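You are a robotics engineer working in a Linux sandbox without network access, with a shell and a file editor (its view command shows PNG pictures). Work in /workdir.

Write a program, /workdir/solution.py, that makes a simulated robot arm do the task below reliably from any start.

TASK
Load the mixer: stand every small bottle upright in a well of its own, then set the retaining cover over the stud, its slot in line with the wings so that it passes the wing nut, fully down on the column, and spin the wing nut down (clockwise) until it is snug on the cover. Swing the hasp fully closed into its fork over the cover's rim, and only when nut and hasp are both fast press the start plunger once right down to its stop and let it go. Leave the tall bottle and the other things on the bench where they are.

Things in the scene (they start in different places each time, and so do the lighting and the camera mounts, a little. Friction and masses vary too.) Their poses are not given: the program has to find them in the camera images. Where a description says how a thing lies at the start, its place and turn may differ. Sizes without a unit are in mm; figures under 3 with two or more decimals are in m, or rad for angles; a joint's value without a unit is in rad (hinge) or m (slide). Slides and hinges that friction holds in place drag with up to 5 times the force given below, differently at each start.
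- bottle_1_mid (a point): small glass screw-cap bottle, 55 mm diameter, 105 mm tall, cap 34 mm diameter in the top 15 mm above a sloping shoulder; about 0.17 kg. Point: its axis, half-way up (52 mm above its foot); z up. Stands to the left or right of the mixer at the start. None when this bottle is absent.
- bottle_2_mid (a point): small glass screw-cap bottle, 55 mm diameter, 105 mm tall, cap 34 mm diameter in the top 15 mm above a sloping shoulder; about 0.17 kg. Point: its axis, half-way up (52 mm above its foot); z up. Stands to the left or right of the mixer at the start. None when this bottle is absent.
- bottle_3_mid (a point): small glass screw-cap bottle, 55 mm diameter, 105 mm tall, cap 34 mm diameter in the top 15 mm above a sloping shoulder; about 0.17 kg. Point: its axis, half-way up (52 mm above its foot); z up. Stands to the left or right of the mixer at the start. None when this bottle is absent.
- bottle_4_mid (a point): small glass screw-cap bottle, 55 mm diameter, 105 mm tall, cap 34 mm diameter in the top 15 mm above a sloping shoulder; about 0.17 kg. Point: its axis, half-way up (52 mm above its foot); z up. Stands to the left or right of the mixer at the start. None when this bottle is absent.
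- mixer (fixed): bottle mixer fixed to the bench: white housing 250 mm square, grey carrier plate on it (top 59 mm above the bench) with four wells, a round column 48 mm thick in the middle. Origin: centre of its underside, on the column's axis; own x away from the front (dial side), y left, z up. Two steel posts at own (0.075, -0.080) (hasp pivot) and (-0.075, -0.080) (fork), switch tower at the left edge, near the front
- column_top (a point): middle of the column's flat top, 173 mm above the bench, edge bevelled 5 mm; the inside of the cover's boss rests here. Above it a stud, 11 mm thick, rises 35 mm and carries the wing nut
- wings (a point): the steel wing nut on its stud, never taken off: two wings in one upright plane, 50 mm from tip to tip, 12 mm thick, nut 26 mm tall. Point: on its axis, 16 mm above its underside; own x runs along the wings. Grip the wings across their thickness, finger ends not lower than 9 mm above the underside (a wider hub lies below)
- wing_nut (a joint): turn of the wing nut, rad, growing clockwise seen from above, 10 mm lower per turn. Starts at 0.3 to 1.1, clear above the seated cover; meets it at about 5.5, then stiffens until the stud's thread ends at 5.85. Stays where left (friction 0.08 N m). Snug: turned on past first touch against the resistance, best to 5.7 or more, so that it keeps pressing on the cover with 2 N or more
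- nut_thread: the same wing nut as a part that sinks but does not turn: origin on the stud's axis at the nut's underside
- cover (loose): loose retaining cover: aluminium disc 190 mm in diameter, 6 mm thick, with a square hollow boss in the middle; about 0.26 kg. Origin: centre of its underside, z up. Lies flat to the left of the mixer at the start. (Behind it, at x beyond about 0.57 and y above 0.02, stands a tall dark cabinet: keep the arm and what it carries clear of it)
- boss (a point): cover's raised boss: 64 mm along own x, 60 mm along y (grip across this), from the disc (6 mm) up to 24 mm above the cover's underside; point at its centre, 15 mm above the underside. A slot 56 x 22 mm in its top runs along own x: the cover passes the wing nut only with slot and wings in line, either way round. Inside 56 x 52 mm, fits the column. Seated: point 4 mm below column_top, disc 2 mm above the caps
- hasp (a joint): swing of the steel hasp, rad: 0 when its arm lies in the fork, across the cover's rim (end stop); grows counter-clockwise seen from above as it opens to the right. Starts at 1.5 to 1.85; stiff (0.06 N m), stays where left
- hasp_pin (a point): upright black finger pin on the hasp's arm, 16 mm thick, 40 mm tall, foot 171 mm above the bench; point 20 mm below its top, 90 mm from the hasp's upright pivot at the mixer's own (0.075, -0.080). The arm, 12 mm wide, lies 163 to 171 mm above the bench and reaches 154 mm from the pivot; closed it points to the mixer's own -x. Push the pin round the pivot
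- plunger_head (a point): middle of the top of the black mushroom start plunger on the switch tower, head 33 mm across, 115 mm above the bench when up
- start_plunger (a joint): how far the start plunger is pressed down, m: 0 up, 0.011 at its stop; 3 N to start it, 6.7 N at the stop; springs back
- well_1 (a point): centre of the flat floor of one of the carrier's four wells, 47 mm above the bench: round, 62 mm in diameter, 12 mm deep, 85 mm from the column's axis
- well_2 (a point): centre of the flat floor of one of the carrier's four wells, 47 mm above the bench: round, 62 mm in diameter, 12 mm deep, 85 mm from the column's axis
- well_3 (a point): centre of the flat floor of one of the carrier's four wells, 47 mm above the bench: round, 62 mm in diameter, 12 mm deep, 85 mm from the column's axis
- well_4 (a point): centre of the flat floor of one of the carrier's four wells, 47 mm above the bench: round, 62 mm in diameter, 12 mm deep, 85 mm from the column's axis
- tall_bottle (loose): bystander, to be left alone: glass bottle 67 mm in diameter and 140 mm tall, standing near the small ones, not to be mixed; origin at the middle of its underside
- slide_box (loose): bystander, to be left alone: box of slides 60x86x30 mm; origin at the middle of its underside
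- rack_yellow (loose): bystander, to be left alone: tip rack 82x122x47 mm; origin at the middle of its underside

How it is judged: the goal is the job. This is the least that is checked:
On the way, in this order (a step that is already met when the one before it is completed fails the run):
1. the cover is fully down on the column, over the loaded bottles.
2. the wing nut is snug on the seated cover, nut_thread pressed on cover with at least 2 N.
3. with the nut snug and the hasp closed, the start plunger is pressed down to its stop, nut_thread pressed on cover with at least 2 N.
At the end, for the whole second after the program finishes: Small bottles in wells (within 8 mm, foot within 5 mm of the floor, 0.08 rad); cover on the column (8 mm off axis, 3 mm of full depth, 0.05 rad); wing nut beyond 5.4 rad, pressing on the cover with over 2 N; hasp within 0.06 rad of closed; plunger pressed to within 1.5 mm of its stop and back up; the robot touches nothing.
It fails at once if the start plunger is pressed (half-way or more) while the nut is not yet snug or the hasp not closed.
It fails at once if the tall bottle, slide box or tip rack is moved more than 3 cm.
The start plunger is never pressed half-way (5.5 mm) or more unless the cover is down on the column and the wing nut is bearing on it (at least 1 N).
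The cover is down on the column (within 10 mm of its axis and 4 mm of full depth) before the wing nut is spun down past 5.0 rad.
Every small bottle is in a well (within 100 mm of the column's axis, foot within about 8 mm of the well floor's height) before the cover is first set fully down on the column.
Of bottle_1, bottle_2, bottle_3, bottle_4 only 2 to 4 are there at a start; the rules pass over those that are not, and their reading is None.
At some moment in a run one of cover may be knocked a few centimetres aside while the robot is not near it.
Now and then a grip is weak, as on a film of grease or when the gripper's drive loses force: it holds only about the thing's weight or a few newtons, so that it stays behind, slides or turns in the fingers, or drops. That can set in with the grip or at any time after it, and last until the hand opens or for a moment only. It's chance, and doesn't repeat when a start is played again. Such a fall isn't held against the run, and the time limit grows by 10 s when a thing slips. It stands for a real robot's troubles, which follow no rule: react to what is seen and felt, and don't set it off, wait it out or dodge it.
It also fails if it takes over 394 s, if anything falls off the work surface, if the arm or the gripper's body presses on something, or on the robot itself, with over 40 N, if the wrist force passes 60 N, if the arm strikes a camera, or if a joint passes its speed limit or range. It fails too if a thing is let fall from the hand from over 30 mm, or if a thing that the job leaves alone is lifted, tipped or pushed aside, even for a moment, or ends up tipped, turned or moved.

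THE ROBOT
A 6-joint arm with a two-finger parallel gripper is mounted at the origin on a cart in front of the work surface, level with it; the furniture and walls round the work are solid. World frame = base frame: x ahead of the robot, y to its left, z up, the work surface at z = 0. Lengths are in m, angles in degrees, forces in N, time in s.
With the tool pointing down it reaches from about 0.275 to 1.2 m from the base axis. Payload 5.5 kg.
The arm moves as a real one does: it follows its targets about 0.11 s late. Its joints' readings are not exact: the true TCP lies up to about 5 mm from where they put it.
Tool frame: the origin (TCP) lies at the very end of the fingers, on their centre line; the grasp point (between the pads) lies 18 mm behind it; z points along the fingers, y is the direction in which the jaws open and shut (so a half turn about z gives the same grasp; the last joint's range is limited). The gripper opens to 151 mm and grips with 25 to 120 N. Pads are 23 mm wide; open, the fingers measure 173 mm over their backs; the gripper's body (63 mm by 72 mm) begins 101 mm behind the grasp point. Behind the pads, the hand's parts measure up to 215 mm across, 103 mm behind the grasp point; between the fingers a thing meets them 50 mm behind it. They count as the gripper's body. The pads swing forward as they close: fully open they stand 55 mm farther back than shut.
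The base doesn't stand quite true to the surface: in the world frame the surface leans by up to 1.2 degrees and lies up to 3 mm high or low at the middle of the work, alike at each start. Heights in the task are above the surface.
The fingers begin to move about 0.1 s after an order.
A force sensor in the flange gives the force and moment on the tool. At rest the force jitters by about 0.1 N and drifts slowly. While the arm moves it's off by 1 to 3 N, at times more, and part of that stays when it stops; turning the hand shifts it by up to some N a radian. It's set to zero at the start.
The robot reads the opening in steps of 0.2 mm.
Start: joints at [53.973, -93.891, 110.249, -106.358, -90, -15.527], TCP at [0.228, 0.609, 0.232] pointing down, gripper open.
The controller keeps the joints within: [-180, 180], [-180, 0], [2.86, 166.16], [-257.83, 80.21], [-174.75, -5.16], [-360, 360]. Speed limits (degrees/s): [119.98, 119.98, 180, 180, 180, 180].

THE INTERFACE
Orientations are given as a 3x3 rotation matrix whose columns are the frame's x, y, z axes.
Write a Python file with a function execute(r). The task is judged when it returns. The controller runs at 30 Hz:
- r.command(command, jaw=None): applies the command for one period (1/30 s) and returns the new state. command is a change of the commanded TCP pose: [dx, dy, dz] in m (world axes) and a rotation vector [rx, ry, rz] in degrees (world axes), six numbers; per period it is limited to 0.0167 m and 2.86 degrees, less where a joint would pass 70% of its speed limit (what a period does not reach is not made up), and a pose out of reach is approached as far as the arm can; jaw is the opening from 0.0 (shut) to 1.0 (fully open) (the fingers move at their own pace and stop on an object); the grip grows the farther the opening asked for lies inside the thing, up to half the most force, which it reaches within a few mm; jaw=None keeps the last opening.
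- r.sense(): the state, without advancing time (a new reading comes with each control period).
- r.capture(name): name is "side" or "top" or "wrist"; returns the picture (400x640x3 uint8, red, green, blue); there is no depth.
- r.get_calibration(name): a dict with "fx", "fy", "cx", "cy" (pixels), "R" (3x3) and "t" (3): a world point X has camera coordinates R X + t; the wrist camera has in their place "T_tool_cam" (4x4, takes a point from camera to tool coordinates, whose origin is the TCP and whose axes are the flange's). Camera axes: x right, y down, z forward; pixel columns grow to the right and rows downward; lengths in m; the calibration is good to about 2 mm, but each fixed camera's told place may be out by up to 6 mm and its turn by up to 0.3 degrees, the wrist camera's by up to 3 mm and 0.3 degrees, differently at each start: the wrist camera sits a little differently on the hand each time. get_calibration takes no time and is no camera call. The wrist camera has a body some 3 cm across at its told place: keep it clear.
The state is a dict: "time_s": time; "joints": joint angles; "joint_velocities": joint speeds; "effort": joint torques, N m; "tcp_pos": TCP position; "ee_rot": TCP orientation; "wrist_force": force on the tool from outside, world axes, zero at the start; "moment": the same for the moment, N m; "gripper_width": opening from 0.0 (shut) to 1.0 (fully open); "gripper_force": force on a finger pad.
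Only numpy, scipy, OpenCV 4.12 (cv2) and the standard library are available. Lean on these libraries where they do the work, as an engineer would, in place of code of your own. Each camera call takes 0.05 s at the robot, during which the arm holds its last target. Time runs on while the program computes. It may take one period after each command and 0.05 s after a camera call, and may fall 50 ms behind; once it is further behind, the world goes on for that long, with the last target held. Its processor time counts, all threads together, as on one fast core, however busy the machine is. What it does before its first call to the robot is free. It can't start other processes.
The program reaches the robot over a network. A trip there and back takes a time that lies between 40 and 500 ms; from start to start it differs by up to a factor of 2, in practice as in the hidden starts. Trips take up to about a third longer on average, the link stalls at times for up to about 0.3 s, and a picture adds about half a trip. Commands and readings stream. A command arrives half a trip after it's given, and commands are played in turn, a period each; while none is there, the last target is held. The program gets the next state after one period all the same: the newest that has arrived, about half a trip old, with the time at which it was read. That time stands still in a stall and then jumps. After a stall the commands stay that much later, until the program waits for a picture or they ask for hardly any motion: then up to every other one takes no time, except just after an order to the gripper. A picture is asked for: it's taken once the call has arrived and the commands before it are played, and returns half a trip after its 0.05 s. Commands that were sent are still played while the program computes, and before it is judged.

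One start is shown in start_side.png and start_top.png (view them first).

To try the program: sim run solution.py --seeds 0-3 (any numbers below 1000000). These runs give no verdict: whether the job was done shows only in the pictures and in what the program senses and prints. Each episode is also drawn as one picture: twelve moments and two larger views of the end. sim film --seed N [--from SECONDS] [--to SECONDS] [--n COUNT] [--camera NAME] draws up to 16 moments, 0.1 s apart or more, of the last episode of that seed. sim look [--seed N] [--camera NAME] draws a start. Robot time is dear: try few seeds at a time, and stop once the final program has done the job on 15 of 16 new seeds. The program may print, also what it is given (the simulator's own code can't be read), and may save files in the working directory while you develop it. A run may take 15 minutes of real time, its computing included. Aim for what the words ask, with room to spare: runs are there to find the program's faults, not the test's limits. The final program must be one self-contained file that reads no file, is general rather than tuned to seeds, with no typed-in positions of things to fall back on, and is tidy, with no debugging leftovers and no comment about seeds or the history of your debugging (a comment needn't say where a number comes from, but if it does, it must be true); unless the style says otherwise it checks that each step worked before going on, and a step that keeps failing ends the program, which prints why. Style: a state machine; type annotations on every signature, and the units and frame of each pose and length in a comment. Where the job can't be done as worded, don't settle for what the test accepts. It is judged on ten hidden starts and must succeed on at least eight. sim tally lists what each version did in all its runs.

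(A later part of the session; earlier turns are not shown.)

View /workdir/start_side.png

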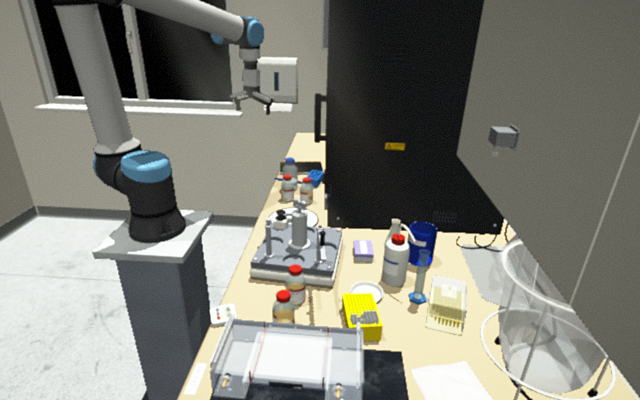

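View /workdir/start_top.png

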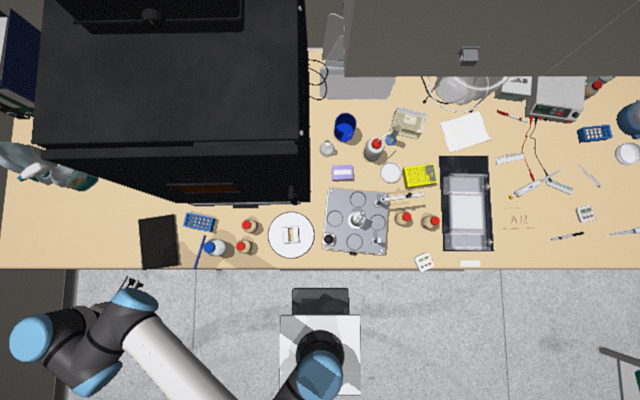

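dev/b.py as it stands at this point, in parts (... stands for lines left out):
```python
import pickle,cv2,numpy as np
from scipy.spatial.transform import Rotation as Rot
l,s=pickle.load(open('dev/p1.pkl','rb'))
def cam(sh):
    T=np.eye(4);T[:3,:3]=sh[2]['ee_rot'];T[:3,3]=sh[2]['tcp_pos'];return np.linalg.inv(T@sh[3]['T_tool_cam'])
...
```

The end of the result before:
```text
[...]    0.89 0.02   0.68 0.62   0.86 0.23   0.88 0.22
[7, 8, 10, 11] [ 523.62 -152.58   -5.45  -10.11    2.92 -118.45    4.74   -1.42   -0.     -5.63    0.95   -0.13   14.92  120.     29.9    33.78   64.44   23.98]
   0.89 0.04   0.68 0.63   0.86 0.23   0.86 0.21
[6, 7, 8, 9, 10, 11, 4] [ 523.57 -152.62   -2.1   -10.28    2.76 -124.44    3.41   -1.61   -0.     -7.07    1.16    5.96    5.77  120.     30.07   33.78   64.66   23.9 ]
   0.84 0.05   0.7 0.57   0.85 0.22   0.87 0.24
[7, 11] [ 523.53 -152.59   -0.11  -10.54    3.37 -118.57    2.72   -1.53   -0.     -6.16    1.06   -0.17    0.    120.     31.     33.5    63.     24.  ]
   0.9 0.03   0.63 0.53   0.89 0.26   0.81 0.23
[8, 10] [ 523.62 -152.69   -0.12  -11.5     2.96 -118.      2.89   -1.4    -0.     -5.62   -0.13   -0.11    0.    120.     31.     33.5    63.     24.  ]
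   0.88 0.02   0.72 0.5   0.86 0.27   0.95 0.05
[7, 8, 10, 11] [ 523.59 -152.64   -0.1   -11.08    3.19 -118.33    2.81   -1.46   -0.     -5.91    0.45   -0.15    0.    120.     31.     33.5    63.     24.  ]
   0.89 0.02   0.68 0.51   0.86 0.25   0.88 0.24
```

```bash
cd /workdir; cat > solution.py <<'E'
"""Load the bottle mixer, fasten its cover and start it.

Units: m, degrees, N, N m, s, pixels (px), unless a comment says otherwise.
Frames:
  world  the robot's base frame.
  bench  the mixer's own frame (origin under the column, z normal to the bench). It is the
         working frame; until the survey has found the mixer, it coincides with the world.
  tool   origin at the TCP, z along the fingers, y across the jaws, camera on the +x side.
A pose is a 4x4 matrix. The hand's yaw is the heading of tool x in the bench frame. It is never
wrapped, and stays within about -360..0 so that the last joint keeps inside its range.
"""
from __future__ import annotations

from collections import Counter
from dataclasses import dataclass, replace
from enum import Enum, auto
from typing import Any, Callable, Sequence

import cv2
import numpy as np
from scipy import ndimage, sparse
from scipy.optimize import least_squares
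from scipy.sparse.csgraph import dijkstra
from scipy.spatial import cKDTree
from scipy.spatial.transform import Rotation

Array = np.ndarray
Vector = Sequence[float] | Array

# Mixer; m, bench frame.
PLATE_HALF, PLATE_Z = 0.120, 0.059
FLANGE_RADIUS, FLANGE_Z = 0.0338, 0.064
COLUMN_RADIUS, COLUMN_BEVEL_Z = 0.024, 0.168
WELL_RADIUS, WELL_FLOOR_Z = 0.031, 0.047
WELLS = {"back": np.array([0.085, 0.0]), "left": np.array([0.0, 0.085]),
         "front": np.array([-0.085, 0.0]), "right": np.array([0.0, -0.085])}
HASP_PIVOT, FORK = np.array([0.075, -0.080]), np.array([-0.075, -0.080])
HASP_LENGTH, HASP_HALF_WIDTH, HASP_Z = 0.154, 0.006, 0.171
PIN_ARM, PIN_RADIUS, PIN_TOP_Z = 0.090, 0.008, 0.211
PLUNGER_RADIUS, PLUNGER_TOP_Z, PLUNGER_STROKE = 0.0165, 0.115, 0.011
# Wing nut. Its turn is in degrees, clockwise; at turn 0 the wings lie along bench x.
NUT_PITCH = 0.010 / 360                       # m per degree
NUT_START = (np.degrees(0.3), np.degrees(1.1))
NUT_TOUCH, NUT_SNUG, NUT_END = np.degrees([5.5, 5.76, 5.85])
NUT_TOUCH_Z = 0.178                           # m, bench: its underside on the seated cover
# Bottles and cover; m, from each thing's own axis and underside.
BOTTLE_RADIUS, BOTTLE_HEIGHT, CAP_DIAMETER, CAP_MID = 0.0275, 0.105, 0.034, 0.0975
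TALL_RADIUS, TALL_CAP_MID = 0.034, 0.131
RIM_RADIUS, DISC_THICKNESS = 0.0925, 0.006    # inner edge of the cover's black rim
BOSS_HALF, SLOT_HALF, BOSS_TOP = (0.032, 0.030), (0.028, 0.011), 0.024
COVER_SEAT_Z = 0.154                          # m, bench: underside of the seated cover
# Surroundings; m, world frame.
CABINET_CORNER = np.array([0.57, 0.02])
WORK_X, WORK_Y = (0.28, 0.67), (-0.52, 0.58)  # the part of the bench that is searched
# Robot.
PERIOD = 1 / 30                               # s
JAW_MAX, FINGER_LINK = 0.151, 0.080           # m
TRAVEL_Z = 0.25                               # m, bench: TCP height clear of all on the bench
CARRY_Z = 0.076                               # m, bench: foot of a carried bottle
CAP_GRIP = 0.092                              # m: finger ends above a held bottle's foot
BOSS_GRIP = 0.0095                            # m: finger ends above the held cover's underside
NUT_GRIP = 0.012                              # m: finger ends above the nut's underside
UP, DOWN = np.array([0.0, 0.0, 1.0]), np.array([0.0, 0.0, -1.0])


class StepFailed(Exception):
    """A step's own check showed that it did not work."""


# ------------------------------------------------------------------------------------ geometry

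def pose(position: Vector, rotvec: Vector = (0.0, 0.0, 0.0)) -> Array:
    """Pose from a position (m) and a rotation vector (rad)."""
    matrix = np.eye(4)
    matrix[:3, :3] = Rotation.from_rotvec(rotvec).as_matrix()
    matrix[:3, 3] = position
    return matrix


def flat_pose(position: Vector, yaw: float) -> Array:
    """Level pose from a position (m) and a heading (degrees)."""
    return pose(position, np.radians(yaw) * UP)


def transform(matrix: Array, points: Vector) -> Array:
    """Points (m) given in a frame, expressed in the frame in which its pose is given."""
    return np.asarray(points) @ matrix[:3, :3].T + matrix[:3, 3]


def heading(vector: Vector) -> float:
    """Direction of a vector's xy part, degrees."""
    return float(np.degrees(np.arctan2(vector[1], vector[0])))


def direction(angle: float) -> Array:
    """Level unit vector with the given heading (degrees)."""
    return np.array([np.cos(np.radians(angle)), np.sin(np.radians(angle)), 0.0])


def nearest_angle(angle: float, near: float, period: float = 360.0) -> float:
    """The angle plus whole periods that lies nearest to another; degrees."""
    return angle + period * round((near - angle) / period)


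def at(xy: Vector, z: float) -> Array:
    """The point at height z (m) over xy (m), in the same frame."""
    return np.array([xy[0], xy[1], z])


def finger_setback(opening: float) -> float:
    """How far (m) the finger ends stand behind the TCP at an opening (m)."""
    return FINGER_LINK - float(np.sqrt(FINGER_LINK ** 2 - (opening / 2) ** 2))


def nut_underside(turn: float) -> float:
    """Height (m, bench) of the nut's underside at a turn (degrees)."""
    return NUT_TOUCH_Z + (NUT_TOUCH - turn) * NUT_PITCH


def hasp_point(swing: float, radius: float) -> Array:
    """The point (xy, m, bench) on the hasp's arm at a radius (m) and a swing (degrees)."""
    return HASP_PIVOT - radius * direction(swing)[:2]


# An outline is an N x 6 array: edge points (m) and their level outward normals.

def circle(centre: Vector, radius: float, count: int = 48) -> Array:
    """Outline of a level circle; m, in the frame of its centre."""
    normals = np.array([direction(a) for a in np.arange(count) * 360 / count])
    return np.hstack([np.asarray(centre) + radius * normals, normals])


def rectangle(half: Vector, z: float, spacing: float) -> Array:
    """Outline of a level rectangle about the z axis, without its corners; m."""
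    rows = []
    for sign in (1, -1):
        rows += [(sign * half[0], y, z, sign, 0, 0)
                 for y in np.linspace(-0.9, 0.9, int(2 * half[1] / spacing)) * half[1]]
        rows += [(x, sign * half[1], z, 0, sign, 0)
                 for x in np.linspace(-0.9, 0.9, int(2 * half[0] / spacing)) * half[0]]
    return np.array(rows)


def placed(matrix: Array, outline: Array) -> Array:
    """An outline moved to a pose."""
    return np.hstack([transform(matrix, outline[:, :3]), outline[:, 3:] @ matrix[:3, :3].T])


# Outlines in each thing's own frame.
PLATE = rectangle((PLATE_HALF, PLATE_HALF), PLATE_Z, 0.006)
WELL_RIMS = np.vstack([circle(at(xy, PLATE_Z), WELL_RADIUS) for xy in WELLS.values()])
MIXER_EDGES = np.vstack([PLATE, circle(FLANGE_Z * UP, FLANGE_RADIUS),
                         circle(COLUMN_BEVEL_Z * UP, COLUMN_RADIUS)])
COVER_RIM = circle(DISC_THICKNESS * UP, RIM_RADIUS, 120)
COVER_SLOT = rectangle(SLOT_HALF, BOSS_TOP, 0.002)
COVER_BOSS = rectangle(BOSS_HALF, BOSS_TOP, 0.004)
HASP_EDGES = np.array([(x, side * HASP_HALF_WIDTH, HASP_Z, 0, side, 0) for side in (1, -1)
                       for x in np.linspace(0.02, HASP_LENGTH - 0.004, 50)])


# -------------------------------------------------------------------------------------- vision

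@dataclass(frozen=True)
class View:
    """A picture, and the camera that took it."""
    image: Array        # float32 RGB
    focal: Array        # px
    centre: Array       # px
    carrier: Array      # pose of the tool (or of the world, for a fixed camera), working frame
    mount: Array        # pose of the camera in the carrier's frame

    @property
    def camera(self) -> Array:
        """Pose of the camera, working frame."""
        return self.carrier @ self.mount

    def project(self, points: Vector) -> Array:
        """Pixels of points (m, working frame)."""
        local = transform(np.linalg.inv(self.camera), points)
        return local[..., :2] / local[..., 2:] * self.focal + self.centre

    def ray(self, pixel: Array) -> Array:
        """Unit vector along which a pixel looks, working frame."""
        ray = self.camera[:3, :3] @ np.append((pixel - self.centre) / self.focal, 1.0)
        return ray / np.linalg.norm(ray)

    def on_plane(self, pixel: Array, z: float) -> Array:
        """The point (m, working frame) seen in a pixel, if it lies at height z (m)."""
        origin, ray = self.camera[:3, 3], self.ray(pixel)
        return origin + ray * (z - origin[2]) / ray[2]

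    def sample(self, pixels: Array) -> Array:
        """Colours at a two-dimensional array of pixels."""
        return cv2.remap(self.image, pixels.astype(np.float32), None, cv2.INTER_CUBIC,
                         borderMode=cv2.BORDER_REPLICATE)

    def shows(self, pixels: Array) -> Array:
        """Which pixels lie inside the picture."""
        return np.all((pixels > 3) & (pixels < np.array(self.image.shape[1::-1]) - 4), axis=-1)

    def outline(self, outline: Array) -> tuple[Array, Array]:
        """An outline's pixels and its outward unit normals in the picture."""
        pixels = self.project(outline[:, :3])
        along = self.project(outline[:, :3] + 1e-4 * np.cross(UP, outline[:, 3:])) - pixels
        normals = np.column_stack([-along[:, 1], along[:, 0]])
        return pixels, normals / np.linalg.norm(normals, axis=1, keepdims=True)


def grid(low: Vector, high: Vector, z: float, cell: float) -> Array:
    """Level grid of points (m), indexed [x, y], from one corner (xy) to the other."""
    x, y = np.meshgrid(np.arange(low[0], high[0], cell), np.arange(low[1], high[1], cell),
                       indexing="ij")
    return np.dstack([x, y, np.full_like(x, z)])


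def edge_field(image: Array) -> Array:
    """Edge directions as doubled-angle vectors, of length near 1 on every clear edge."""
    logarithm = np.log(np.maximum(image, 0) + 20)
    first, second = (cv2.Sobel(logarithm, cv2.CV_32F, *order) / 8 for order in ((1, 0), (0, 1)))
    a, b, c = ((u * v).mean(axis=2) for u, v in ((first, first), (second, second), (first, second)))
    return np.dstack([a - b, 2 * c]) / (a + b + 0.025 ** 2)[..., None]


def doubled(normals: Array) -> Array:
    """Unit normals as doubled-angle vectors, in which their sign is lost."""
    return np.column_stack([normals[:, 0] ** 2 - normals[:, 1] ** 2,
                            2 * normals[:, 0] * normals[:, 1]])


def edge_support(field: Array, pixels: Array, normals: Array) -> float:
    """How well (up to 1) the edges of a picture follow a curve given by pixels and normals."""
    found = cv2.remap(field, pixels[None].astype(np.float32), None, cv2.INTER_LINEAR)[0]
    return float((found * doubled(normals)).sum(axis=1).mean())


def match_outline(view: View, outline: Array, base_z: float, low: Vector, high: Vector,
                  yaws: Vector, cell: float) -> tuple[Array, float]:
    """Best pose (working frame) of a level outline whose origin lies at height base_z between
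    two corners (xy, m), and its support."""
    half = int(np.linalg.norm(outline[:, :2], axis=1).max() / cell) + 3
    points = grid(np.asarray(low) - half * cell, np.asarray(high) + half * cell,
                  base_z + outline[0, 2], cell)
    field = cv2.GaussianBlur(edge_field(view.sample(view.project(points))), (0, 0), 0.8)
    best = (-1.0, np.eye(4))
    for yaw in yaws:
        turned = placed(flat_pose((0, 0, 0), yaw), outline)
        template = np.zeros((2 * half + 1, 2 * half + 1, 2), np.float32)
        rows, columns = np.round(turned[:, :2] / cell).astype(int).T + half
        np.add.at(template, (rows, columns), doubled(turned[:, [4, 3]]) / len(outline))
        _, score, _, (column, row) = cv2.minMaxLoc(cv2.matchTemplate(field, template, cv2.TM_CCORR))
        if score > best[0]:
            best = (score, flat_pose(at(points[row + half, column + half], base_z), yaw))
    return best[1], best[0]


def snap(view: View, outline: Array, reach: float, polarity: Array) -> tuple[Array, Array, Array]:
    """Search up to reach (px) across an outline for its edge. Polarity, per point, is -1 where
    the outside is darker, +1 where it is brighter and 0 where it may be either.
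    Returns the edge pixels, the normals, and which points found an edge."""
    pixels, normals = view.outline(outline)
    steps = np.arange(-reach - 1, reach + 1.1, 0.5)
    profile = view.sample(pixels[:, None] + normals[:, None] * steps[:, None])
    slope, steps = profile[:, 2:] - profile[:, :-2], steps[1:-1]
    strength = np.where(polarity[:, None] == 0, np.linalg.norm(slope, axis=2),
                        polarity[:, None] * slope.sum(axis=2))
    before, here, after = strength[:, :-2], strength[:, 1:-1], strength[:, 2:]
    peaks = np.where((here >= before) & (here > after) & (here > 7), here, 0)
    pick = np.arange(len(pixels)), (peaks * np.exp(-(steps[1:-1] / reach) ** 2)).argmax(axis=1)
    curvature = np.minimum(before + after - 2 * here, -1e-6)[pick]
    shift = steps[1:-1][pick[1]] + np.clip(0.25 * (before - after)[pick] / curvature, -0.5, 0.5)
    return pixels + normals * shift[:, None], normals, (peaks[pick] > 0) & view.shows(pixels)


def fit_outline(scene: Callable[[Array], tuple[list[View], Array]], start: Array, spread: Array,
                reaches: Vector, polarity: Array) -> tuple[Array, Array]:
    """Adjust parameters, known to about +-spread, until the outline that scene makes of them lies
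    on the edges in its views. Returns them, and how often each point is on an edge (0..1)."""
    x = start
    for reach in reaches:
        views, outline = scene(x)
        edges = [snap(view, outline, reach, polarity) for view in views]

        def misfit(trial: Array) -> Array:
            """Distances to the edges, px, views by points."""
            moved_views, moved = scene(trial)
            return np.array([((view.project(moved[:, :3]) - pixels) * normals).sum(axis=1) * found
                             for view, (pixels, normals, found) in zip(moved_views, edges)])

        x = least_squares(lambda v: np.append(misfit(v), 0.5 * (v - start) / spread), x,
                          loss="cauchy", f_scale=reach / 4, x_scale=spread, max_nfev=12).x
    on_edge = (np.abs(misfit(x)) < 1.0) & np.array([found for _, _, found in edges])
    return x, on_edge.mean(axis=0)


def find_mixer(top: View) -> Array:
    """Rough pose of the mixer (world) in the top picture."""
    found, support = match_outline(top, np.vstack([PLATE, WELL_RIMS]), 0.0, (WORK_X[0], WORK_Y[0]),
                                   (WORK_X[1], WORK_Y[1]), np.arange(-30, 31, 2), 0.003)
    if support < 0.2:
        raise StepFailed("the mixer is not to be seen from above")
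    return found


def fit_mixer(views: list[View], rough: Array) -> tuple[Array, Array]:
    """The mixer's pose (working frame) and the wrist camera's true mount (tool frame), fitted
    together to wrist views taken at several yaws."""
    def scene(x: Array) -> tuple[list[View], Array]:
        mount = pose(x[6:9], x[9:]) @ views[0].mount
        return ([replace(view, mount=mount) for view in views],
                placed(rough @ pose(x[:3], x[3:6]), MIXER_EDGES))

    spread = np.array([0.02] * 3 + [0.04] * 3 + [0.004, 0.004, 1e-5] + [0.008] * 3)  # m and rad
    x, on_edge = fit_outline(scene, np.zeros(12), spread, (10, 6, 3, 2, 2),
                             np.zeros(len(MIXER_EDGES)))
    if on_edge[:len(PLATE)].mean() < 0.6:
        raise StepFailed("the mixer's outline does not fit the wrist pictures")
    return rough @ pose(x[:3], x[3:6]), scene(x)[0][0].mount


def find_plunger(views: list[View]) -> Array:
    """The plunger's head (xy, m, bench): the disc on the plate's front left quarter that is black
    from every side."""
    cell = 0.001
    points = grid((-0.14, 0.04), (-0.02, 0.16), PLUNGER_TOP_Z - 0.005, cell)
    brightest = np.max([view.sample(view.project(points)).mean(axis=2) for view in views], axis=0)
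    black = brightest < 0.45 * np.median(brightest)
    depth = ndimage.distance_transform_edt(ndimage.binary_fill_holes(black)) * cell
    if not 0.7 < depth.max() / PLUNGER_RADIUS < 1.3:
        raise StepFailed("the start plunger is not to be seen")
    return points[depth > 0.7 * depth.max()].mean(axis=0)[:2]


def measure_hasp(views: list[View]) -> float:
    """Swing of the hasp, degrees."""
    swings = np.arange(-6, 120, 0.5)
    support = np.zeros(len(swings))
    for view in views:
        field = edge_field(view.image)
        for i, swing in enumerate(swings):
            arm = placed(flat_pose(at(HASP_PIVOT, 0), 180 + swing), HASP_EDGES)
            support[i] += edge_support(field, *view.outline(arm)) / len(views)
    if support.max() < 0.15:
        raise StepFailed("the hasp is not to be seen")
    return float(swings[ndimage.gaussian_filter1d(support, 1).argmax()])


def measure_nut(views: list[View], low: float, high: float) -> float:
    """Turn of the nut (degrees, between low and high), from the silhouettes of its wings."""
    wing_arm, wing_z, semi_axes = 0.0155, 0.016, np.diag([0.0095, 0.006, 0.010])  # m, nut frame
    ring = circle((0, 0, 0), 1.0, 36)[:, :2]
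    turns = np.arange(low, high, 1.0)
    support = np.zeros(len(turns))
    for view in views:
        field = edge_field(view.image)
        for i, turn in enumerate(turns):
            for side in (0, 180):
                wing = flat_pose((0, 0, nut_underside(turn) + wing_z), side - turn)
                centre = view.project(transform(wing, (wing_arm, 0, 0)))
                axes = view.project(transform(wing, semi_axes + (wing_arm, 0, 0))) - centre
                shape = np.linalg.cholesky(axes.T @ axes)
                normals = ring @ np.linalg.inv(shape)
                normals /= np.linalg.norm(normals, axis=1, keepdims=True)
                support[i] += edge_support(field, centre + ring @ shape.T, normals)
    return float(turns[ndimage.gaussian_filter1d(support, 2).argmax()])


def cap_pixels(view: View, z: float, channel: int = 0) -> list[Array]:
    """Centres (px) of the cap-sized red (channel 0) or blue (channel 2) patches in a picture,
    taking the caps to be at about height z (m)."""
    own = view.image[..., channel]
    other = np.delete(view.image, channel, axis=2).max(axis=2)
    mask = ((own - other) > (0.42 if channel == 0 else 0.3) * own + 8).astype(np.uint8)
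    size = view.focal[0] * CAP_DIAMETER / (view.camera[2, 3] - z)      # px
    kernel = cv2.getStructuringElement(cv2.MORPH_ELLIPSE, (2 * int(size / 6) + 1,) * 2)
    _, _, stats, centres = cv2.connectedComponentsWithStats(
        cv2.morphologyEx(mask, cv2.MORPH_OPEN, kernel))
    return [centre for centre, area in zip(centres[1:], stats[1:, cv2.CC_STAT_AREA])
            if 0.28 < area / size ** 2 < 3.0]


def cap_near(view: View, expected: Array, radius: float) -> Array | None:
    """Pixel of the red cap seen within radius (m) of an expected cap centre (m, bench)."""
    misses = [(float(np.linalg.norm(view.on_plane(pixel, expected[2]) - expected)), pixel)
              for pixel in cap_pixels(view, expected[2])]
    miss, pixel = min(misses, key=lambda pair: pair[0], default=(np.inf, None))
    return pixel if miss < radius else None


def locate_cap(views: list[View], expected: Array, radius: float) -> Array:
    """Centre (m, bench) of the red cap near an expected centre, triangulated from the views."""
    pixels = [cap_near(view, expected, radius) for view in views]
    if any(pixel is None for pixel in pixels):
        raise StepFailed("a bottle is not where it was expected")
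    fit = least_squares(lambda point: np.concatenate(
        [view.project(point) - pixel for view, pixel in zip(views, pixels)]), expected)
    if np.abs(fit.fun).max() > 4:
        raise StepFailed("the views of a bottle's cap disagree")
    return fit.x


def fit_cover(views: list[View], rough: Array, spread: Vector) -> Array:
    """Pose of the cover (bench), from a rough one known to +-spread (3 x m, 3 x rad)."""
    outline = np.vstack([COVER_RIM, COVER_SLOT, COVER_BOSS])
    polarity = np.where(np.arange(len(outline)) < len(COVER_RIM), -1, 0)
    x, on_edge = fit_outline(lambda v: (views, placed(rough @ pose(v[:3], v[3:]), outline)),
                             np.zeros(6), np.asarray(spread), (8, 4, 2, 2), polarity)
    if on_edge[:len(COVER_RIM)].mean() < 0.4:
        raise StepFailed("the cover's outline does not fit the wrist pictures")
    return rough @ pose(x[:3], x[3:])


def find_cover(views: list[View], near: Array) -> Array:
    """Pose (bench) of the cover lying level within some centimetres of a point (m, bench)."""
    rough, _ = match_outline(views[0], COVER_RIM, near[2], near[:2] - 0.09, near[:2] + 0.09,
                             [0.0], 0.002)
    disc = fit_cover(views, rough, [0.01] * 3 + [0.02, 0.02, 1e-5])
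    boss, support = match_outline(views[0], np.vstack([COVER_SLOT, COVER_BOSS]), disc[2, 3],
                                  disc[:2, 3] - 0.002, disc[:2, 3] + 0.002,
                                  np.arange(-90, 90, 2), 0.001)
    if support < 0.15:
        raise StepFailed("the cover's slot is not to be seen")
    return fit_cover(views, disc @ flat_pose((0, 0, 0), heading(boss[:3, 0])),
                     [0.005] * 3 + [0.02, 0.02, 0.05])


# ------------------------------------------------------------------------------------ planning

def plan_route(start: Array, goal: Array, discs: Array) -> Array | None:
    """A smooth route (N x 2, m, bench) for a bottle between discs (x, y, radius), if any."""
    cell = 0.004
    points = grid(np.minimum(np.minimum(start, goal) - 0.08, -0.2),
                  np.maximum(np.maximum(start, goal) + 0.08, 0.12), 0.0, cell)[..., :2]
    index = np.arange(points[..., 0].size).reshape(points.shape[:2])
    points = points.reshape(-1, 2)
    gap = np.min([np.linalg.norm(points - disc[:2], axis=1) - disc[2] for disc in discs],
                 axis=0) - BOTTLE_RADIUS
    cost = 1 + (0.02 / np.maximum(gap, 0.0005)) ** 2
    a = np.concatenate([part.ravel() for part in
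                        (index[1:], index[:, 1:], index[1:, 1:], index[1:, :-1])])
    b = np.concatenate([part.ravel() for part in
                        (index[:-1], index[:, :-1], index[:-1, :-1], index[:-1, 1:])])
    weights = (cost[a] + cost[b]) * np.linalg.norm(points[a] - points[b], axis=1)
    first, last = cKDTree(points).query([start, goal])[1]
    _, previous = dijkstra(sparse.csr_matrix((weights, (a, b)), shape=(len(points),) * 2),
                           directed=False, indices=last, return_predecessors=True)
    nodes = [first]
    while nodes[-1] != last:
        nodes.append(previous[nodes[-1]])
    if gap[nodes].min() < 0.004:
        return None
    route = np.vstack([[start] * 8, points[nodes], [goal] * 8])
    return ndimage.gaussian_filter1d(route, 2, axis=0, mode="nearest")


def clearest_yaw(xy: Array, discs: Array) -> float:
    """Yaw at which the half-open hand over xy (m, bench) is clearest of discs (x, y, radius),
    with its camera on the robot's side."""
    def merit(yaw: float) -> float:
        hand = xy + np.outer(np.linspace(-0.04, 0.04, 9), direction(yaw + 90)[:2])
        gaps = np.linalg.norm(hand[:, None] - discs[:, :2], axis=2) - discs[:, 2]
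        return min(gaps.min(), 0.05) - 1e-5 * abs(yaw + 180)

    return max(np.arange(-255.0, -100.0, 5.0), key=merit)


def inward_yaw(xy: Array, near: float) -> float:
    """Yaw, nearest to another, that puts the camera between xy (m, bench) and the column's side
    beyond it, and the jaws along the circle round the column."""
    return nearest_angle(heading(-xy), near)


# ----------------------------------------------------------------------------------------- arm

class Arm:
    """Moves, grips, feels and looks, all in the working frame, over a link with delay."""

    def __init__(self, robot: Any) -> None:
        self.robot = robot
        self.state = robot.sense()
        self.frame = np.eye(4)                              # working frame's pose, world
        self.mount = np.array(robot.get_calibration("wrist")["T_tool_cam"])  # camera pose, tool
        self.sent = self.tool()                             # last commanded tool pose, world
        self.target = self.sent[:3, 3].copy()               # commanded TCP, m, working frame
        self.yaw = heading(self.sent[:3, 0])                # commanded yaw, degrees
        self.jaw = 1.0                                      # commanded opening, 0..1
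        self.delay = 0.6                                    # s from a command to its reading
        self.rest_readings: list[Array] = []                # yaw, force and moment, hand empty
        self.bias = np.zeros((3, 6))                        # reading = [1, cos, sin] @ bias

    def set_frame(self, frame: Array) -> None:
        """Work from now on in a frame whose pose is given in the present one."""
        self.target = transform(np.linalg.inv(frame), self.target)
        self.yaw -= heading(frame[:3, 0])
        self.frame = self.frame @ frame

    def tool(self) -> Array:
        """Measured pose of the tool, working frame."""
        measured = pose(self.state["tcp_pos"])
        measured[:3, :3] = self.state["ee_rot"]
        return np.linalg.inv(self.frame) @ measured

    def position(self) -> Array:
        """Measured TCP, m, working frame."""
        return self.tool()[:3, 3]

    def opening(self) -> float:
        """Measured opening of the jaws, m."""
        return self.state["gripper_width"] * JAW_MAX

    def reading(self) -> tuple[Array, Array]:
        """The terms of the force sensor's bias, which turns with the hand, and its raw reading."""
        x_axis = self.state["ee_rot"][:, 0]
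        return (np.array([1.0, x_axis[0], x_axis[1]]),
                np.append(self.state["wrist_force"], self.state["moment"]))

    def learn_bias(self) -> None:
        """Refit the force sensor's bias, with the empty hand at rest."""
        self.rest_readings.append(np.concatenate(self.reading()))
        data = np.array(self.rest_readings)
        self.bias = np.linalg.lstsq(data[:, :3], data[:, 3:], rcond=1e-2)[0]

    def wrench(self) -> Array:
        """Force (N) and moment (N m) on the tool, working frame's axes."""
        terms, raw = self.reading()
        return ((raw - terms @ self.bias).reshape(2, 3) @ self.frame[:3, :3]).ravel()

    def step(self, target: Array, yaw: float) -> None:
        """Command a TCP (m, working frame) and a yaw for one period."""
        wanted = self.frame @ flat_pose(target, yaw) @ np.diag([1.0, -1.0, -1.0, 1.0])
        turn = Rotation.from_matrix(wanted[:3, :3] @ self.sent[:3, :3].T).as_rotvec(degrees=True)
        self.state = self.robot.command([*(wanted[:3, 3] - self.sent[:3, 3]), *turn], self.jaw)
        self.sent, self.target, self.yaw = wanted, np.array(target), yaw

    def hold(self, seconds: float) -> Array:
        """Keep still. Returns the mean wrench of the last readings."""
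        wrenches = []
        for _ in range(max(round(seconds / PERIOD), 1)):
            self.step(self.target, self.yaw)
            wrenches.append(self.wrench())
        return np.mean(wrenches[-5:], axis=0)

    def settle(self) -> None:
        """Wait until the free arm has reached its target."""
        for _ in range(round(2.5 / PERIOD)):
            turn = Rotation.from_matrix(self.sent[:3, :3] @ self.state["ee_rot"].T).magnitude()
            if np.linalg.norm(self.position() - self.target) < 1.5e-4 and turn < 6e-4:
                return
            self.step(self.target, self.yaw)
        self.sent = self.frame @ self.tool()    # commands were cut short: go on from where it is
        self.target, self.yaw = self.position(), nearest_angle(heading(self.tool()[:3, 0]), self.yaw)
        raise StepFailed("the arm did not reach its target")

    def follow(self, route: Array, speed: float = 0.3,
               watch: Callable[[], None] | None = None) -> None:
        """Go smoothly through a route (N x 4: m, working frame, and yaw) at up to speed (m/s),
        calling watch each period."""
        route = np.vstack([np.append(self.target, self.yaw), route])
        legs = np.diff(route, axis=0)
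        times = np.append(0, np.cumsum(np.maximum(np.linalg.norm(legs[:, :3], axis=1) / speed,
                                                  np.abs(legs[:, 3]) / 72)))
        ticks = np.linspace(0, times[-1], int(times[-1] / PERIOD) + 2)
        progress = ndimage.uniform_filter1d(np.pad(ticks, 6, mode="edge"), 13, mode="nearest")
        for time in progress[1:]:
            point = [np.interp(time, times, column) for column in route.T]
            self.step(np.array(point[:3]), point[3])
            if np.linalg.norm(self.wrench()[:3]) > 25:
                self.target = self.position()
                raise StepFailed("the hand ran into something")
            if watch:
                watch()

    def move(self, target: Vector, yaw: float | None = None, speed: float = 0.3,
             watch: Callable[[], None] | None = None) -> None:
        """Go straight to a TCP (m, working frame) and a yaw."""
        self.follow(np.append(target, self.yaw if yaw is None else yaw)[None], speed, watch)

    def rise(self, z: float = TRAVEL_Z) -> None:
        """Go straight up to a TCP height (m, working frame), unless already there."""
        if self.target[2] < z - 0.001:
            self.move(at(self.target, z))

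    def travel(self, target: Vector, yaw: float) -> None:
        """Go up, and then across to a TCP (m, working frame) at travel height or above."""
        self.rise()
        self.move(target, yaw)

    def order_jaw(self, opening: float) -> None:
        """Order an opening (m), which the fingers reach during the next moves."""
        self.jaw = float(np.clip(opening / JAW_MAX, 0, 1))

    def set_jaw(self, opening: float) -> float:
        """Order an opening (m), wait for the fingers to stop, and return the opening reached."""
        self.order_jaw(opening)
        self.hold(self.delay)
        for _ in range(15):
            before = self.opening(), self.state["time_s"]
            self.hold(0.15)
            if abs(self.opening() - before[0]) < 3e-4 and self.state["time_s"] > before[1] + 0.1:
                break
        return self.opening()

    def press(self, along: Array, distance: float, force: float, lead: float = 0.002) -> bool:
        """Feel along a direction (working frame) for up to distance (m); True if it met force (N).
        The target never leads the last reading by more than lead (m), which bounds the force
        however late the readings are."""
        self.settle()
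        zero = self.hold(0.2)
        start, goal, hits = self.target, 0.0, 0
        for _ in range(round((3 + 1.5 * distance / lead) / PERIOD)):
            reached = (self.position() - start) @ along
            hits = hits + 1 if (zero - self.wrench())[:3] @ along > force else 0
            if hits >= 2 or reached > distance - 2e-4:
                break
            goal = max(goal, min(goal + PERIOD * lead / self.delay, reached + lead, distance))
            self.step(start + goal * along, self.yaw)
        self.step(start + ((self.position() - start) @ along) * along, self.yaw)
        return hits >= 2

    def look(self, name: str = "wrist") -> View:
        """Take a picture once the arm is at rest."""
        self.settle()
        image = cv2.GaussianBlur(self.robot.capture(name).astype(np.float32), (0, 0), 0.6)
        self.state = self.robot.sense()
        told = self.robot.get_calibration(name)
        if name == "wrist":
            carrier, mount = self.tool(), self.mount
        else:
            carrier, mount = np.linalg.inv(self.frame), pose(-told["R"].T @ told["t"])
            mount[:3, :3] = told["R"].T
        return View(image, np.array([told["fx"], told["fy"]]), np.array([told["cx"], told["cy"]]),
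                    carrier, mount)


# --------------------------------------------------------------------------------------- the job

class State(Enum):
    SURVEY = auto()
    GAUGE_HEIGHT = auto()
    SQUARE_NUT = auto()
    CHOOSE_BOTTLE = auto()
    PICK_BOTTLE = auto()
    PLACE_BOTTLE = auto()
    COUNT_BOTTLES = auto()
    PICK_COVER = auto()
    PLACE_COVER = auto()
    CHECK_COVER = auto()
    TIGHTEN_NUT = auto()
    CLOSE_HASP = auto()
    PRESS_PLUNGER = auto()
    DONE = auto()


class Job:
    """The state machine. Each state's method returns the next state or raises StepFailed."""

    def __init__(self, robot: Any) -> None:
        self.arm = Arm(robot)
        self.park = self.arm.target.copy()      # m, world: the start, out of the top camera's way
        self.top_fix = np.eye(4)                # correction of the top camera's pose, bench
        self.bottles: list[Array] = []          # cap centres still to be loaded; m, bench
        self.tall: list[Array] = []             # the tall bottle's axis; xy, m, bench
        self.filled: set[str] = set()           # names of the wells that hold a bottle
        self.cover = np.eye(4)                  # last seen pose, bench
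        self.plunger = np.zeros(2)              # xy, m, bench
        self.hasp = 0.0                         # swing, degrees
        self.nut = 0.0                          # turn, degrees
        self.well = ""                          # where the chosen bottle goes

    def run(self) -> None:
        """Run the states; one that fails goes on at its recovery state, a few times at most."""
        table = {
            State.SURVEY: (self.survey, State.SURVEY),
            State.GAUGE_HEIGHT: (self.gauge_height, State.GAUGE_HEIGHT),
            State.SQUARE_NUT: (self.square_nut, State.SQUARE_NUT),
            State.CHOOSE_BOTTLE: (self.choose_bottle, State.COUNT_BOTTLES),
            State.PICK_BOTTLE: (self.pick_bottle, State.COUNT_BOTTLES),
            State.PLACE_BOTTLE: (self.place_bottle, State.COUNT_BOTTLES),
            State.COUNT_BOTTLES: (self.count_bottles, State.COUNT_BOTTLES),
            State.PICK_COVER: (self.pick_cover, State.PICK_COVER),
            State.PLACE_COVER: (self.place_cover, State.PICK_COVER),
            State.CHECK_COVER: (self.check_cover, State.PICK_COVER),
            State.TIGHTEN_NUT: (self.tighten_nut, State.TIGHTEN_NUT),
            State.CLOSE_HASP: (self.close_hasp, State.CLOSE_HASP),
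            State.PRESS_PLUNGER: (self.press_plunger, State.DONE),
        }
        state, failures = State.SURVEY, Counter()
        while state is not State.DONE:
            action, recovery = table[state]
            print(f"{self.arm.state['time_s']:6.1f} s  {state.name}")
            try:
                state = action()
            except StepFailed as reason:
                failures[state] += 1
                print(f"          failed: {reason}")
                if failures[state] >= 4 or recovery is State.DONE:
                    print(f"Giving up in {state.name}: {reason}")
                    return
                state = recovery
        print("Mixer loaded, fastened and started.")

    # ---- what is known of the scene

    def look_from_above(self) -> View:
        """The top camera's view, corrected to agree with the wrist camera about the mixer."""
        view = self.arm.look("top")
        return replace(view, carrier=self.top_fix @ view.carrier)

    def caps_on_bench(self, top: View, z: float, channel: int) -> list[Array]:
        """Cap centres (m, bench) in the work area, if they stand at height z (m)."""
        caps = [top.on_plane(pixel, z) for pixel in cap_pixels(top, z, channel)]
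        return [cap for cap in caps for x, y, _ in [transform(self.arm.frame, cap)]
                if WORK_X[0] < x < WORK_X[1] and WORK_Y[0] < y < WORK_Y[1]]

    def obstacles(self, low: bool) -> Array:
        """Discs (x, y, radius; m, bench) round what the hand must miss while it holds a cap, and,
        if low, round what only a carried bottle can hit."""
        to_bench = np.linalg.inv(self.arm.frame)
        wall = np.arange(0.0, 0.6, 0.02)
        discs = [(0, 0, 0.026), (*HASP_PIVOT, 0.012), (*FORK, 0.016)]
        discs += [(*hasp_point(self.hasp, r), 0.01) for r in np.linspace(0, HASP_LENGTH, 12)]
        discs += [(*xy, TALL_RADIUS) for xy in self.tall]
        discs += [(*transform(to_bench, at(CABINET_CORNER + offset, 0))[:2], 0.0)
                  for d in wall for offset in ((d, 0), (0, d))]
        if low:
            discs += [(*self.plunger, 0.028)]
            discs += [(*cap[:2], BOTTLE_RADIUS + 0.004) for cap in self.bottles[1:]]
            discs += [(*WELLS[name], BOTTLE_RADIUS + 0.002) for name in self.filled]
        return np.array(discs)

    def grip_watch(self, width: float, thing: str) -> Callable[[], None]:
        """A check that the jaws still hold a thing of a width (m)."""
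        def watch() -> None:
            if abs(self.arm.opening() - width) > 0.004:
                raise StepFailed(f"the {thing} is not in the hand")
        return watch

    # ---- states

    def survey(self) -> State:
        """Find everything from above, then measure the mixer from all sides with the wrist camera."""
        arm = self.arm
        top = arm.look("top")
        seen = find_mixer(top)
        arm.learn_bias()
        arm.order_jaw(JAW_MAX)
        arm.move(transform(seen, (-0.16, 0.25, TRAVEL_Z + 0.02)), -180 / 6)
        views = []
        for x, y, yaw in ((-0.08, 0, 0), (0, 0, 0), (0, 0, -90), (0, 0, -180), (0, -0.08, -180),
                          (0, 0, -270)):
            arm.move(transform(seen, (x, y, TRAVEL_Z)), yaw + heading(seen[:3, 0]))
            views.append(arm.look())
            arm.learn_bias()
        rough = [match_outline(view, np.vstack([PLATE, WELL_RIMS]), 0.0, seen[:2, 3] - 0.03,
                               seen[:2, 3] + 0.03, heading(seen[:3, 0]) + np.arange(-3, 4), 0.002)[0]
                 for view in views]
        mixer, arm.mount = fit_mixer(views, flat_pose(np.median([m[:3, 3] for m in rough], axis=0),
                                                      np.median([heading(m[:3, 0]) for m in rough])))
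        to_bench = np.linalg.inv(mixer)
        views = [replace(view, carrier=to_bench @ view.carrier, mount=arm.mount) for view in views]
        self.plunger = find_plunger(views)
        self.hasp = measure_hasp(views)
        self.nut = measure_nut(views, NUT_START[0] - 5, NUT_START[1] + 5)

        self.top_fix = pose(at(-transform(to_bench, transform(seen, PLATE_Z * UP)), 0))
        top = replace(top, carrier=self.top_fix @ to_bench)
        low, high = (transform(to_bench, (x, y, 0))[:2] for x, y in zip(WORK_X, WORK_Y))
        self.cover, support = match_outline(top, COVER_RIM, 0.0, (-0.22, 0.15), (0.1, 0.45), [0], 0.003)
        if support < 0.3:
            raise StepFailed("the cover is not to be seen from above")
        arm.set_frame(mixer)
        self.bottles = self.caps_on_bench(top, CAP_MID, 0)
        self.tall = [cap[:2] for cap in self.caps_on_bench(top, TALL_CAP_MID, 2)]
        return State.GAUGE_HEIGHT

    def gauge_height(self) -> State:
        """Touch a well's floor: pictures cannot tell how far up the hand the camera sits."""
        arm = self.arm
        arm.order_jaw(0.0)
        arm.travel(at(WELLS["right"], TRAVEL_Z), -270)
        arm.move(at(WELLS["right"], WELL_FLOOR_Z + 0.009))
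        touched = arm.press(DOWN, 0.018, 3.0)
        error = arm.position()[2] - WELL_FLOOR_Z
        arm.rise()
        if not touched:
            raise StepFailed("the well's floor was not felt")
        arm.set_frame(pose(error * UP))
        arm.mount = pose(-error * UP) @ arm.mount
        return State.SQUARE_NUT

    def grip_nut(self) -> None:
        """Close the jaws on the wings, which turns them into line with the hand."""
        arm = self.arm
        arm.order_jaw(0.036)
        arm.travel(TRAVEL_Z * UP, -self.nut - (180 if arm.yaw < -200 and self.nut < 90 else 0))
        arm.move((nut_underside(self.nut) + NUT_GRIP) * UP, speed=0.08)
        arm.settle()
        arm.set_jaw(0.004)

    def square_nut(self) -> State:
        arm = self.arm
        self.grip_nut()
        print(arm.opening(), arm.hold(0.3))
        arm.set_jaw(0.036)
        arm.rise()
        return State.CHOOSE_BOTTLE

    def choose_bottle(self) -> State:
        """Take the bottle nearest to the mixer, for a well that leaves the others a way in."""
        if not self.bottles:
            return State.PICK_COVER
        self.bottles.sort(key=lambda cap: np.linalg.norm(cap[:2]))
        sides = ["left" if cap[1] > 0 else "right" for cap in self.bottles]
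        own, other = sides[0], "right" if sides[0] == "left" else "left"
        order = [own, "back", "front", other]
        if own in sides[1:]:
            order = ["back", "front", other, own] if sides.count(own) < 4 else [other, "back", "front", own]
        free = [name for name in order if name not in self.filled]
        if not free:
            raise StepFailed("there are more bottles than free wells")
        self.well = free[0]
        return State.PICK_BOTTLE

    def pick_bottle(self) -> State:
        """Measure the chosen bottle's cap, grip it and lift the bottle to carrying height."""
        arm, cap = self.arm, self.bottles[0]
        yaw = clearest_yaw(cap[:2], self.obstacles(low=False))
        arm.order_jaw(0.056)
        views = []
        for offset in ((-0.03, -0.11 * np.sign(cap[1])), (0.0, 0.0)):
            arm.travel(at(cap[:2] + offset, TRAVEL_Z), yaw)
            views.append(arm.look())
        cap = self.bottles[0] = locate_cap(views, cap, 0.045)
        arm.move(cap + 0.035 * UP)
        cap = self.bottles[0] = locate_cap(views + [arm.look()], cap, 0.01)
        print("cap", cap, yaw)
        grip_z = CAP_GRIP - finger_setback(CAP_DIAMETER)
        arm.move(cap + (grip_z - CAP_MID) * UP, speed=0.1)
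        arm.settle()
        arm.set_jaw(CAP_DIAMETER - 0.008)
        watch = self.grip_watch(CAP_DIAMETER, "bottle")
        watch()
        arm.move(at(cap, CARRY_Z + grip_z), speed=0.15, watch=watch)
        return State.PLACE_BOTTLE

    def place_bottle(self) -> State:
        """Carry the bottle low between the obstacles and feel it down onto its well's floor."""
        arm, well = self.arm, WELLS[self.well]
        watch = self.grip_watch(CAP_DIAMETER, "bottle")
        grip_z = CAP_GRIP - finger_setback(CAP_DIAMETER)
        route = plan_route(arm.target[:2], well, self.obstacles(low=True))
        if route is None:
            arm.move(at(arm.target, TRAVEL_Z + grip_z), watch=watch)
            arm.move(at(well, TRAVEL_Z + grip_z), inward_yaw(well, -179), watch=watch)
            arm.move(at(well, CARRY_Z + grip_z), speed=0.15, watch=watch)
        else:
            yaws = np.unwrap([heading(-xy) for xy in route], period=360)
            yaws += nearest_angle(yaws[0], -180) - yaws[0]
            outside = max(int((np.linalg.norm(route, axis=1) < 0.15).argmax()), 1)
            yaws[:outside] = np.linspace(arm.yaw, yaws[outside], outside)
            arm.follow(np.column_stack([route, np.full(len(route), CARRY_Z + grip_z), yaws]),
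                       0.16, watch)
        arm.look()
        arm.move(at(well, PLATE_Z + 0.003 + grip_z), speed=0.05, watch=watch)
        touched = arm.press(DOWN, 0.02, 4.0)
        print("foot", touched, arm.position()[2] - grip_z, arm.opening())
        arm.set_jaw(0.052)
        arm.rise(0.2)
        expected = at(well, WELL_FLOOR_Z + CAP_MID)
        view = arm.look()
        pixel = cap_near(view, expected, 0.006)
        if pixel is None:
            raise StepFailed("the bottle does not stand in its well")
        print("in well", view.on_plane(pixel, expected[2]) - expected)
        self.filled.add(self.well)
        self.bottles.pop(0)
        return State.CHOOSE_BOTTLE

    def count_bottles(self) -> State:
        """After a mishap: let go, stand aside and see where the bottles are."""
        arm = self.arm
        arm.set_jaw(0.056)
        arm.travel(at(transform(np.linalg.inv(arm.frame), self.park), TRAVEL_Z), -180)
        top = self.look_from_above()
        self.filled = {name for name, xy in WELLS.items()
                       if cap_near(top, at(xy, WELL_FLOOR_Z + CAP_MID), 0.009) is not None}
        self.bottles = [cap for cap in self.caps_on_bench(top, CAP_MID, 0)
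                        if all(np.linalg.norm(cap[:2] - WELLS[name]) > 0.025 for name in self.filled)]
        return State.CHOOSE_BOTTLE

    def pick_cover(self) -> State:
        """Find the cover afresh, since it may have been knocked aside, and grip its boss."""
        arm, near = self.arm, self.cover[:3, 3]
        arm.order_jaw(0.085)
        views = []
        for offset in ((0.0, 0.0), (-0.06, -0.08)):
            arm.travel(at(near[:2] + offset, TRAVEL_Z), -180)
            views.append(arm.look())
        self.cover = find_cover(views, near)
        centre, yaw = self.cover[:3, 3], nearest_angle(heading(self.cover[:3, 0]), -180, 180)
        arm.move(at(centre, TRAVEL_Z), yaw)
        arm.move(centre + 0.06 * UP)
        self.cover = fit_cover(views + [arm.look()], self.cover, [0.004] * 3 + [0.02] * 3)
        centre = self.cover[:3, 3]
        print("cover", centre, yaw, heading(self.cover[:3, 0]), self.cover[:3, 2])
        width = 2 * BOSS_HALF[1]
        arm.move(centre + (BOSS_GRIP - finger_setback(width)) * UP, speed=0.08)
        arm.settle()
        arm.set_jaw(width - 0.008)
        self.grip_watch(width, "cover")()
        return State.PLACE_COVER

    def place_cover(self) -> State:
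        arm, width = self.arm, 2 * BOSS_HALF[1]
        watch = self.grip_watch(width, "cover")
        grip_z = BOSS_GRIP - finger_setback(width)
        arm.move(arm.target + 0.02 * UP, speed=0.08, watch=watch)
        arm.move(arm.target + (-0.01, 0.012, 0.0), speed=0.08, watch=watch)
        arm.move(at(arm.target, 0.228 + grip_z), speed=0.2, watch=watch)
        arm.move((0, 0, 0.228 + grip_z), -self.nut - 180, speed=0.2, watch=watch)
        view = arm.look()
        held = fit_cover([view], flat_pose(0.228 * UP, arm.yaw), [0.004, 0.001, 0.003, 0.01, 0.03, 0.01])
        print("held", held[:3, 3], held[:3, 2], heading(held[:3, 0]), arm.yaw)
        arm.move(at(-held[:2, 3], 0.215 + grip_z), speed=0.05, watch=watch)
        touched = arm.press(DOWN, 0.068, 6.0)
        print("seat", touched, arm.position()[2] - grip_z, arm.hold(0.5))
        arm.set_jaw(0.085)
        arm.rise()
        return State.CHECK_COVER

    def check_cover(self) -> State:
        arm = self.arm
        self.cover = fit_cover([arm.look()], flat_pose(COVER_SEAT_Z * UP, -self.nut),
                               [0.004] * 3 + [0.03] * 3)
        print("seated", self.cover[:3, 3], self.cover[:3, 2])
        return State.TIGHTEN_NUT

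    def tighten_nut(self) -> State:
        arm = self.arm
        arm.travel(TRAVEL_Z * UP, -self.nut)
        self.grip_nut()
        xy = np.zeros(2)
        while self.nut < NUT_SNUG:
            self.nut += PERIOD * (30 if self.nut < NUT_TOUCH - 10 else 8)
            wrench = arm.wrench()
            xy += np.clip(wrench[:2] * 5e-5, -0.002, 0.002) * PERIOD
            arm.step(at(xy, nut_underside(self.nut) + NUT_GRIP), -self.nut)
            if abs(wrench[5]) > 1.5:
                break
        print("nut", self.nut, arm.hold(1.0), arm.opening(), xy)
        arm.set_jaw(0.036)
        arm.rise()
        print("nut seen", measure_nut([arm.look()], 250, 360))
        return State.CLOSE_HASP

    def close_hasp(self) -> State:
        """Straddle the pin, push it round the pivot and feel for the fork's stop."""
        arm, z, gap = self.arm, PIN_TOP_Z - 0.024, 0.032
        arm.order_jaw(gap)
        arm.travel(at(hasp_point(self.hasp, PIN_ARM), TRAVEL_Z), self.hasp - 180)
        self.hasp = measure_hasp([arm.look()])
        arm.move(at(hasp_point(self.hasp, PIN_ARM), TRAVEL_Z), self.hasp - 180)
        arm.move(at(arm.target, z), speed=0.08)
        arm.follow(np.array([(*hasp_point(swing, PIN_ARM), z, swing - 180)
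                             for swing in np.linspace(self.hasp, 0, 40)]), 0.05)
        touched = arm.press(direction(90), 0.016, 8.0)
        print("hasp", touched, arm.position())
        arm.move(arm.target - 0.006 * direction(90), speed=0.05)
        arm.rise()
        self.hasp = measure_hasp([arm.look()])
        print("hasp seen", self.hasp)
        return State.PRESS_PLUNGER

    def press_plunger(self) -> State:
        arm = self.arm
        arm.order_jaw(0.0)
        spot = self.plunger * (1 + 0.003 / np.linalg.norm(self.plunger))
        arm.travel(at(spot, TRAVEL_Z), inward_yaw(spot, -180))
        arm.move(at(spot, PLUNGER_TOP_Z + 0.005), speed=0.15)
        touched = arm.press(DOWN, 0.022, 12.0)
        print("plunger", touched, arm.position(), arm.hold(0.3))
        arm.rise()
        arm.settle()
        return State.DONE


def execute(r: Any) -> None:
    """Entry point."""
    Job(r).run()
E
cat > dev/wrap.txt <<'E'

import pickle as _pk, time as _tm, traceback as _tb
np.set_printoptions(precision=4, suppress=True, linewidth=160)
class _R:
    def __init__(s, r): s.r=r; s.log=[]; s.job=None
    def sense(s): return s.r.sense()
    def get_calibration(s,n): return s.r.get_calibration(n)
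    def capture(s,n): s.im=s.r.capture(n); return s.im
    def command(s,c,j=None):
        st=s.r.command(c,j); a=s.job.arm
        s.log.append((a.target.copy(),a.yaw,j,st,a.frame,a.bias)); return st
def execute(r):
    w=_R(r); job=Job(w); w.job=job; views=[]; look=job.arm.look
    def lk(name="wrist"):
        v=look(name); views.append((job.arm.state['time_s'],name,w.im,v.focal,v.centre,v.carrier,v.mount)); return v
    job.arm.look=lk
    if '_hook' in globals(): _hook(job)
    try: job.run()
    except Exception: print(_tb.format_exc())
    print('END',job.arm.state['time_s'],'plunger',job.plunger,'tall',job.tall,'frame',job.arm.frame[:3,3],heading(job.arm.frame[:3,0]),'delay',job.arm.delay)
    _pk.dump((w.log,views),open('/workdir/dev/logs/%s.pkl'%_TAG,'wb'))
E
mkdir -p dev/logs; cat > dev/go.sh <<'E'
#!/bin/bash
# usage: go.sh [hookfile] seed...
cd /workdir; H=/dev/null; [ -f "$1" ] && { H=$1; shift; }
for s in "$@"; do ( cat solution.py dev/wrap.txt $H > dev/r$s.py; echo "_TAG='$s'" >> dev/r$s.py; sim run dev/r$s.py --seeds $s > dev/logs/$s.txt 2>&1; rm dev/r$s.py ) & 
 while [ $(jobs -r | wc -l) -ge 4 ]; do sleep 1; done; done; wait
for s in "$@"; do cat dev/logs/$s.txt; done
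E
chmod +x dev/go.sh
cat > dev/t1.py <<'E'
import sys;sys.path.insert(0,'.')
from solution import *
import pickle,time
np.set_printoptions(precision=4, suppress=True, linewidth=160)
l,s=pickle.load(open('dev/p1.pkl','rb'))
def V(sh):
    c=sh[3];im=cv2.GaussianBlur(sh[1].astype('f'),(0,0),.6)
    if sh[0]=='wrist':
        T=pose(sh[2]['tcp_pos']);T[:3,:3]=sh[2]['ee_rot'];M=c['T_tool_cam']
    else:T=np.eye(4);M=pose(-c['R'].T@c['t']);M[:3,:3]=c['R'].T
    return View(im,np.array([c['fx'],c['fy']]),np.array([c['cx'],c['cy']]),T,M)
vs=[V(x) for x in s];t=time.time()
print(match_outline(vs[0], np.vstack([PLATE, WELL_RIMS]), 0.0, (WORK_X[0], WORK_Y[0]),(WORK_X[1], WORK_Y[1]), np.arange(-30, 31, 2), 0.003),time.time()-t)
seen=find_mixer(vs[0]);W=[vs[i] for i in (6,7,8,10,11)]
m,mo=fit_mixer(W,seen);print(m,mo@np.linalg.inv(W[0].mount),time.time()-t)
vs=[replace(v,carrier=np.linalg.inv(m)@v.carrier,mount=mo if x[0]=='wrist' else v.mount) for v,x in zip(vs,s)]
W=[vs[i] for i in (6,7,8,11)]
print(find_plunger(W),measure_hasp(W),[measure_nut([w],0,180) for w in W],measure_nut(W,0,180),time.time()-t)
c,su=match_outline(vs[0], COVER_RIM, 0.0, (-0.22, 0.15), (0.1, 0.45), [0], 0.003);print(c,su)
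print(find_cover([vs[4],vs[3]],c[:3,3]),find_cover([vs[5],vs[6]],c[:3,3]))
caps=[vs[0].on_plane(p,CAP_MID) for p in cap_pixels(vs[0],CAP_MID)];print(np.array(caps),[vs[0].on_plane(p,.131) for p in cap_pixels(vs[0],.131,2)])
for c in caps:
    try:print(locate_cap([vs[2],vs[3]],c,.04))
    except StepFailed as e:print(e)
E
python3 dev/t1.py
```

```text
(array([[ 0.9945,  0.1045,  0.    ,  0.529 ],
       [-0.1045,  0.9945,  0.    , -0.148 ],
       [ 0.    ,  0.    ,  1.    ,  0.    ],
       [ 0.    ,  0.    ,  0.    ,  1.    ]]), 0.5386615991592407) 0.3271048069000244
[[ 0.9945  0.1046  0.0035  0.5237]
 [-0.1047  0.9945  0.01   -0.1526]
 [-0.0025 -0.0103  0.9999  0.0002]
 [ 0.      0.      0.      1.    ]] [[ 0.9999  0.0142  0.0008  0.0028]
 [-0.0142  0.9999  0.0055 -0.0014]
 [-0.0007 -0.0055  1.      0.    ]
 [ 0.      0.      0.      1.    ]] 0.8390359878540039
[-0.0841  0.1021] 104.0 [49.0, 52.0, 55.0, 59.0] 52.0 1.7518484592437744
[[ 1.     0.     0.    -0.1  ]
 [ 0.     1.     0.     0.231]
 [ 0.     0.     1.     0.   ]
 [ 0.     0.     0.     1.   ]] 0.9009555578231812
[[ 0.9017 -0.431  -0.0349 -0.1002]
 [ 0.4309  0.9023 -0.009   0.2243]
 [ 0.0353 -0.0069  0.9994  0.0009]
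 [ 0.      0.      0.      1.    ]] [[ 0.905  -0.419  -0.0737 -0.1034]
 [ 0.4173  0.908  -0.0376  0.2237]
 [ 0.0827  0.0033  0.9966 -0.0016]
 [ 0.      0.      0.      1.    ]]
[[ 0.6359 -0.898   0.0975]
 [ 0.3093 -0.0413  0.0975]
 [-0.0641  0.3646  0.0975]
 [-0.0867  0.5042  0.0975]
 [-0.0566 -0.1891  0.0975]
 [-0.1866  0.5435  0.0975]] [array([-0.0198, -0.2821,  0.131 ])]
a bottle is not where it was expected
a bottle is not where it was expected
[-0.0638  0.3606  0.0994]
[-0.0881  0.5     0.0993]
a bottle is not where it was expected
[-0.1886  0.5374  0.1   ]
```

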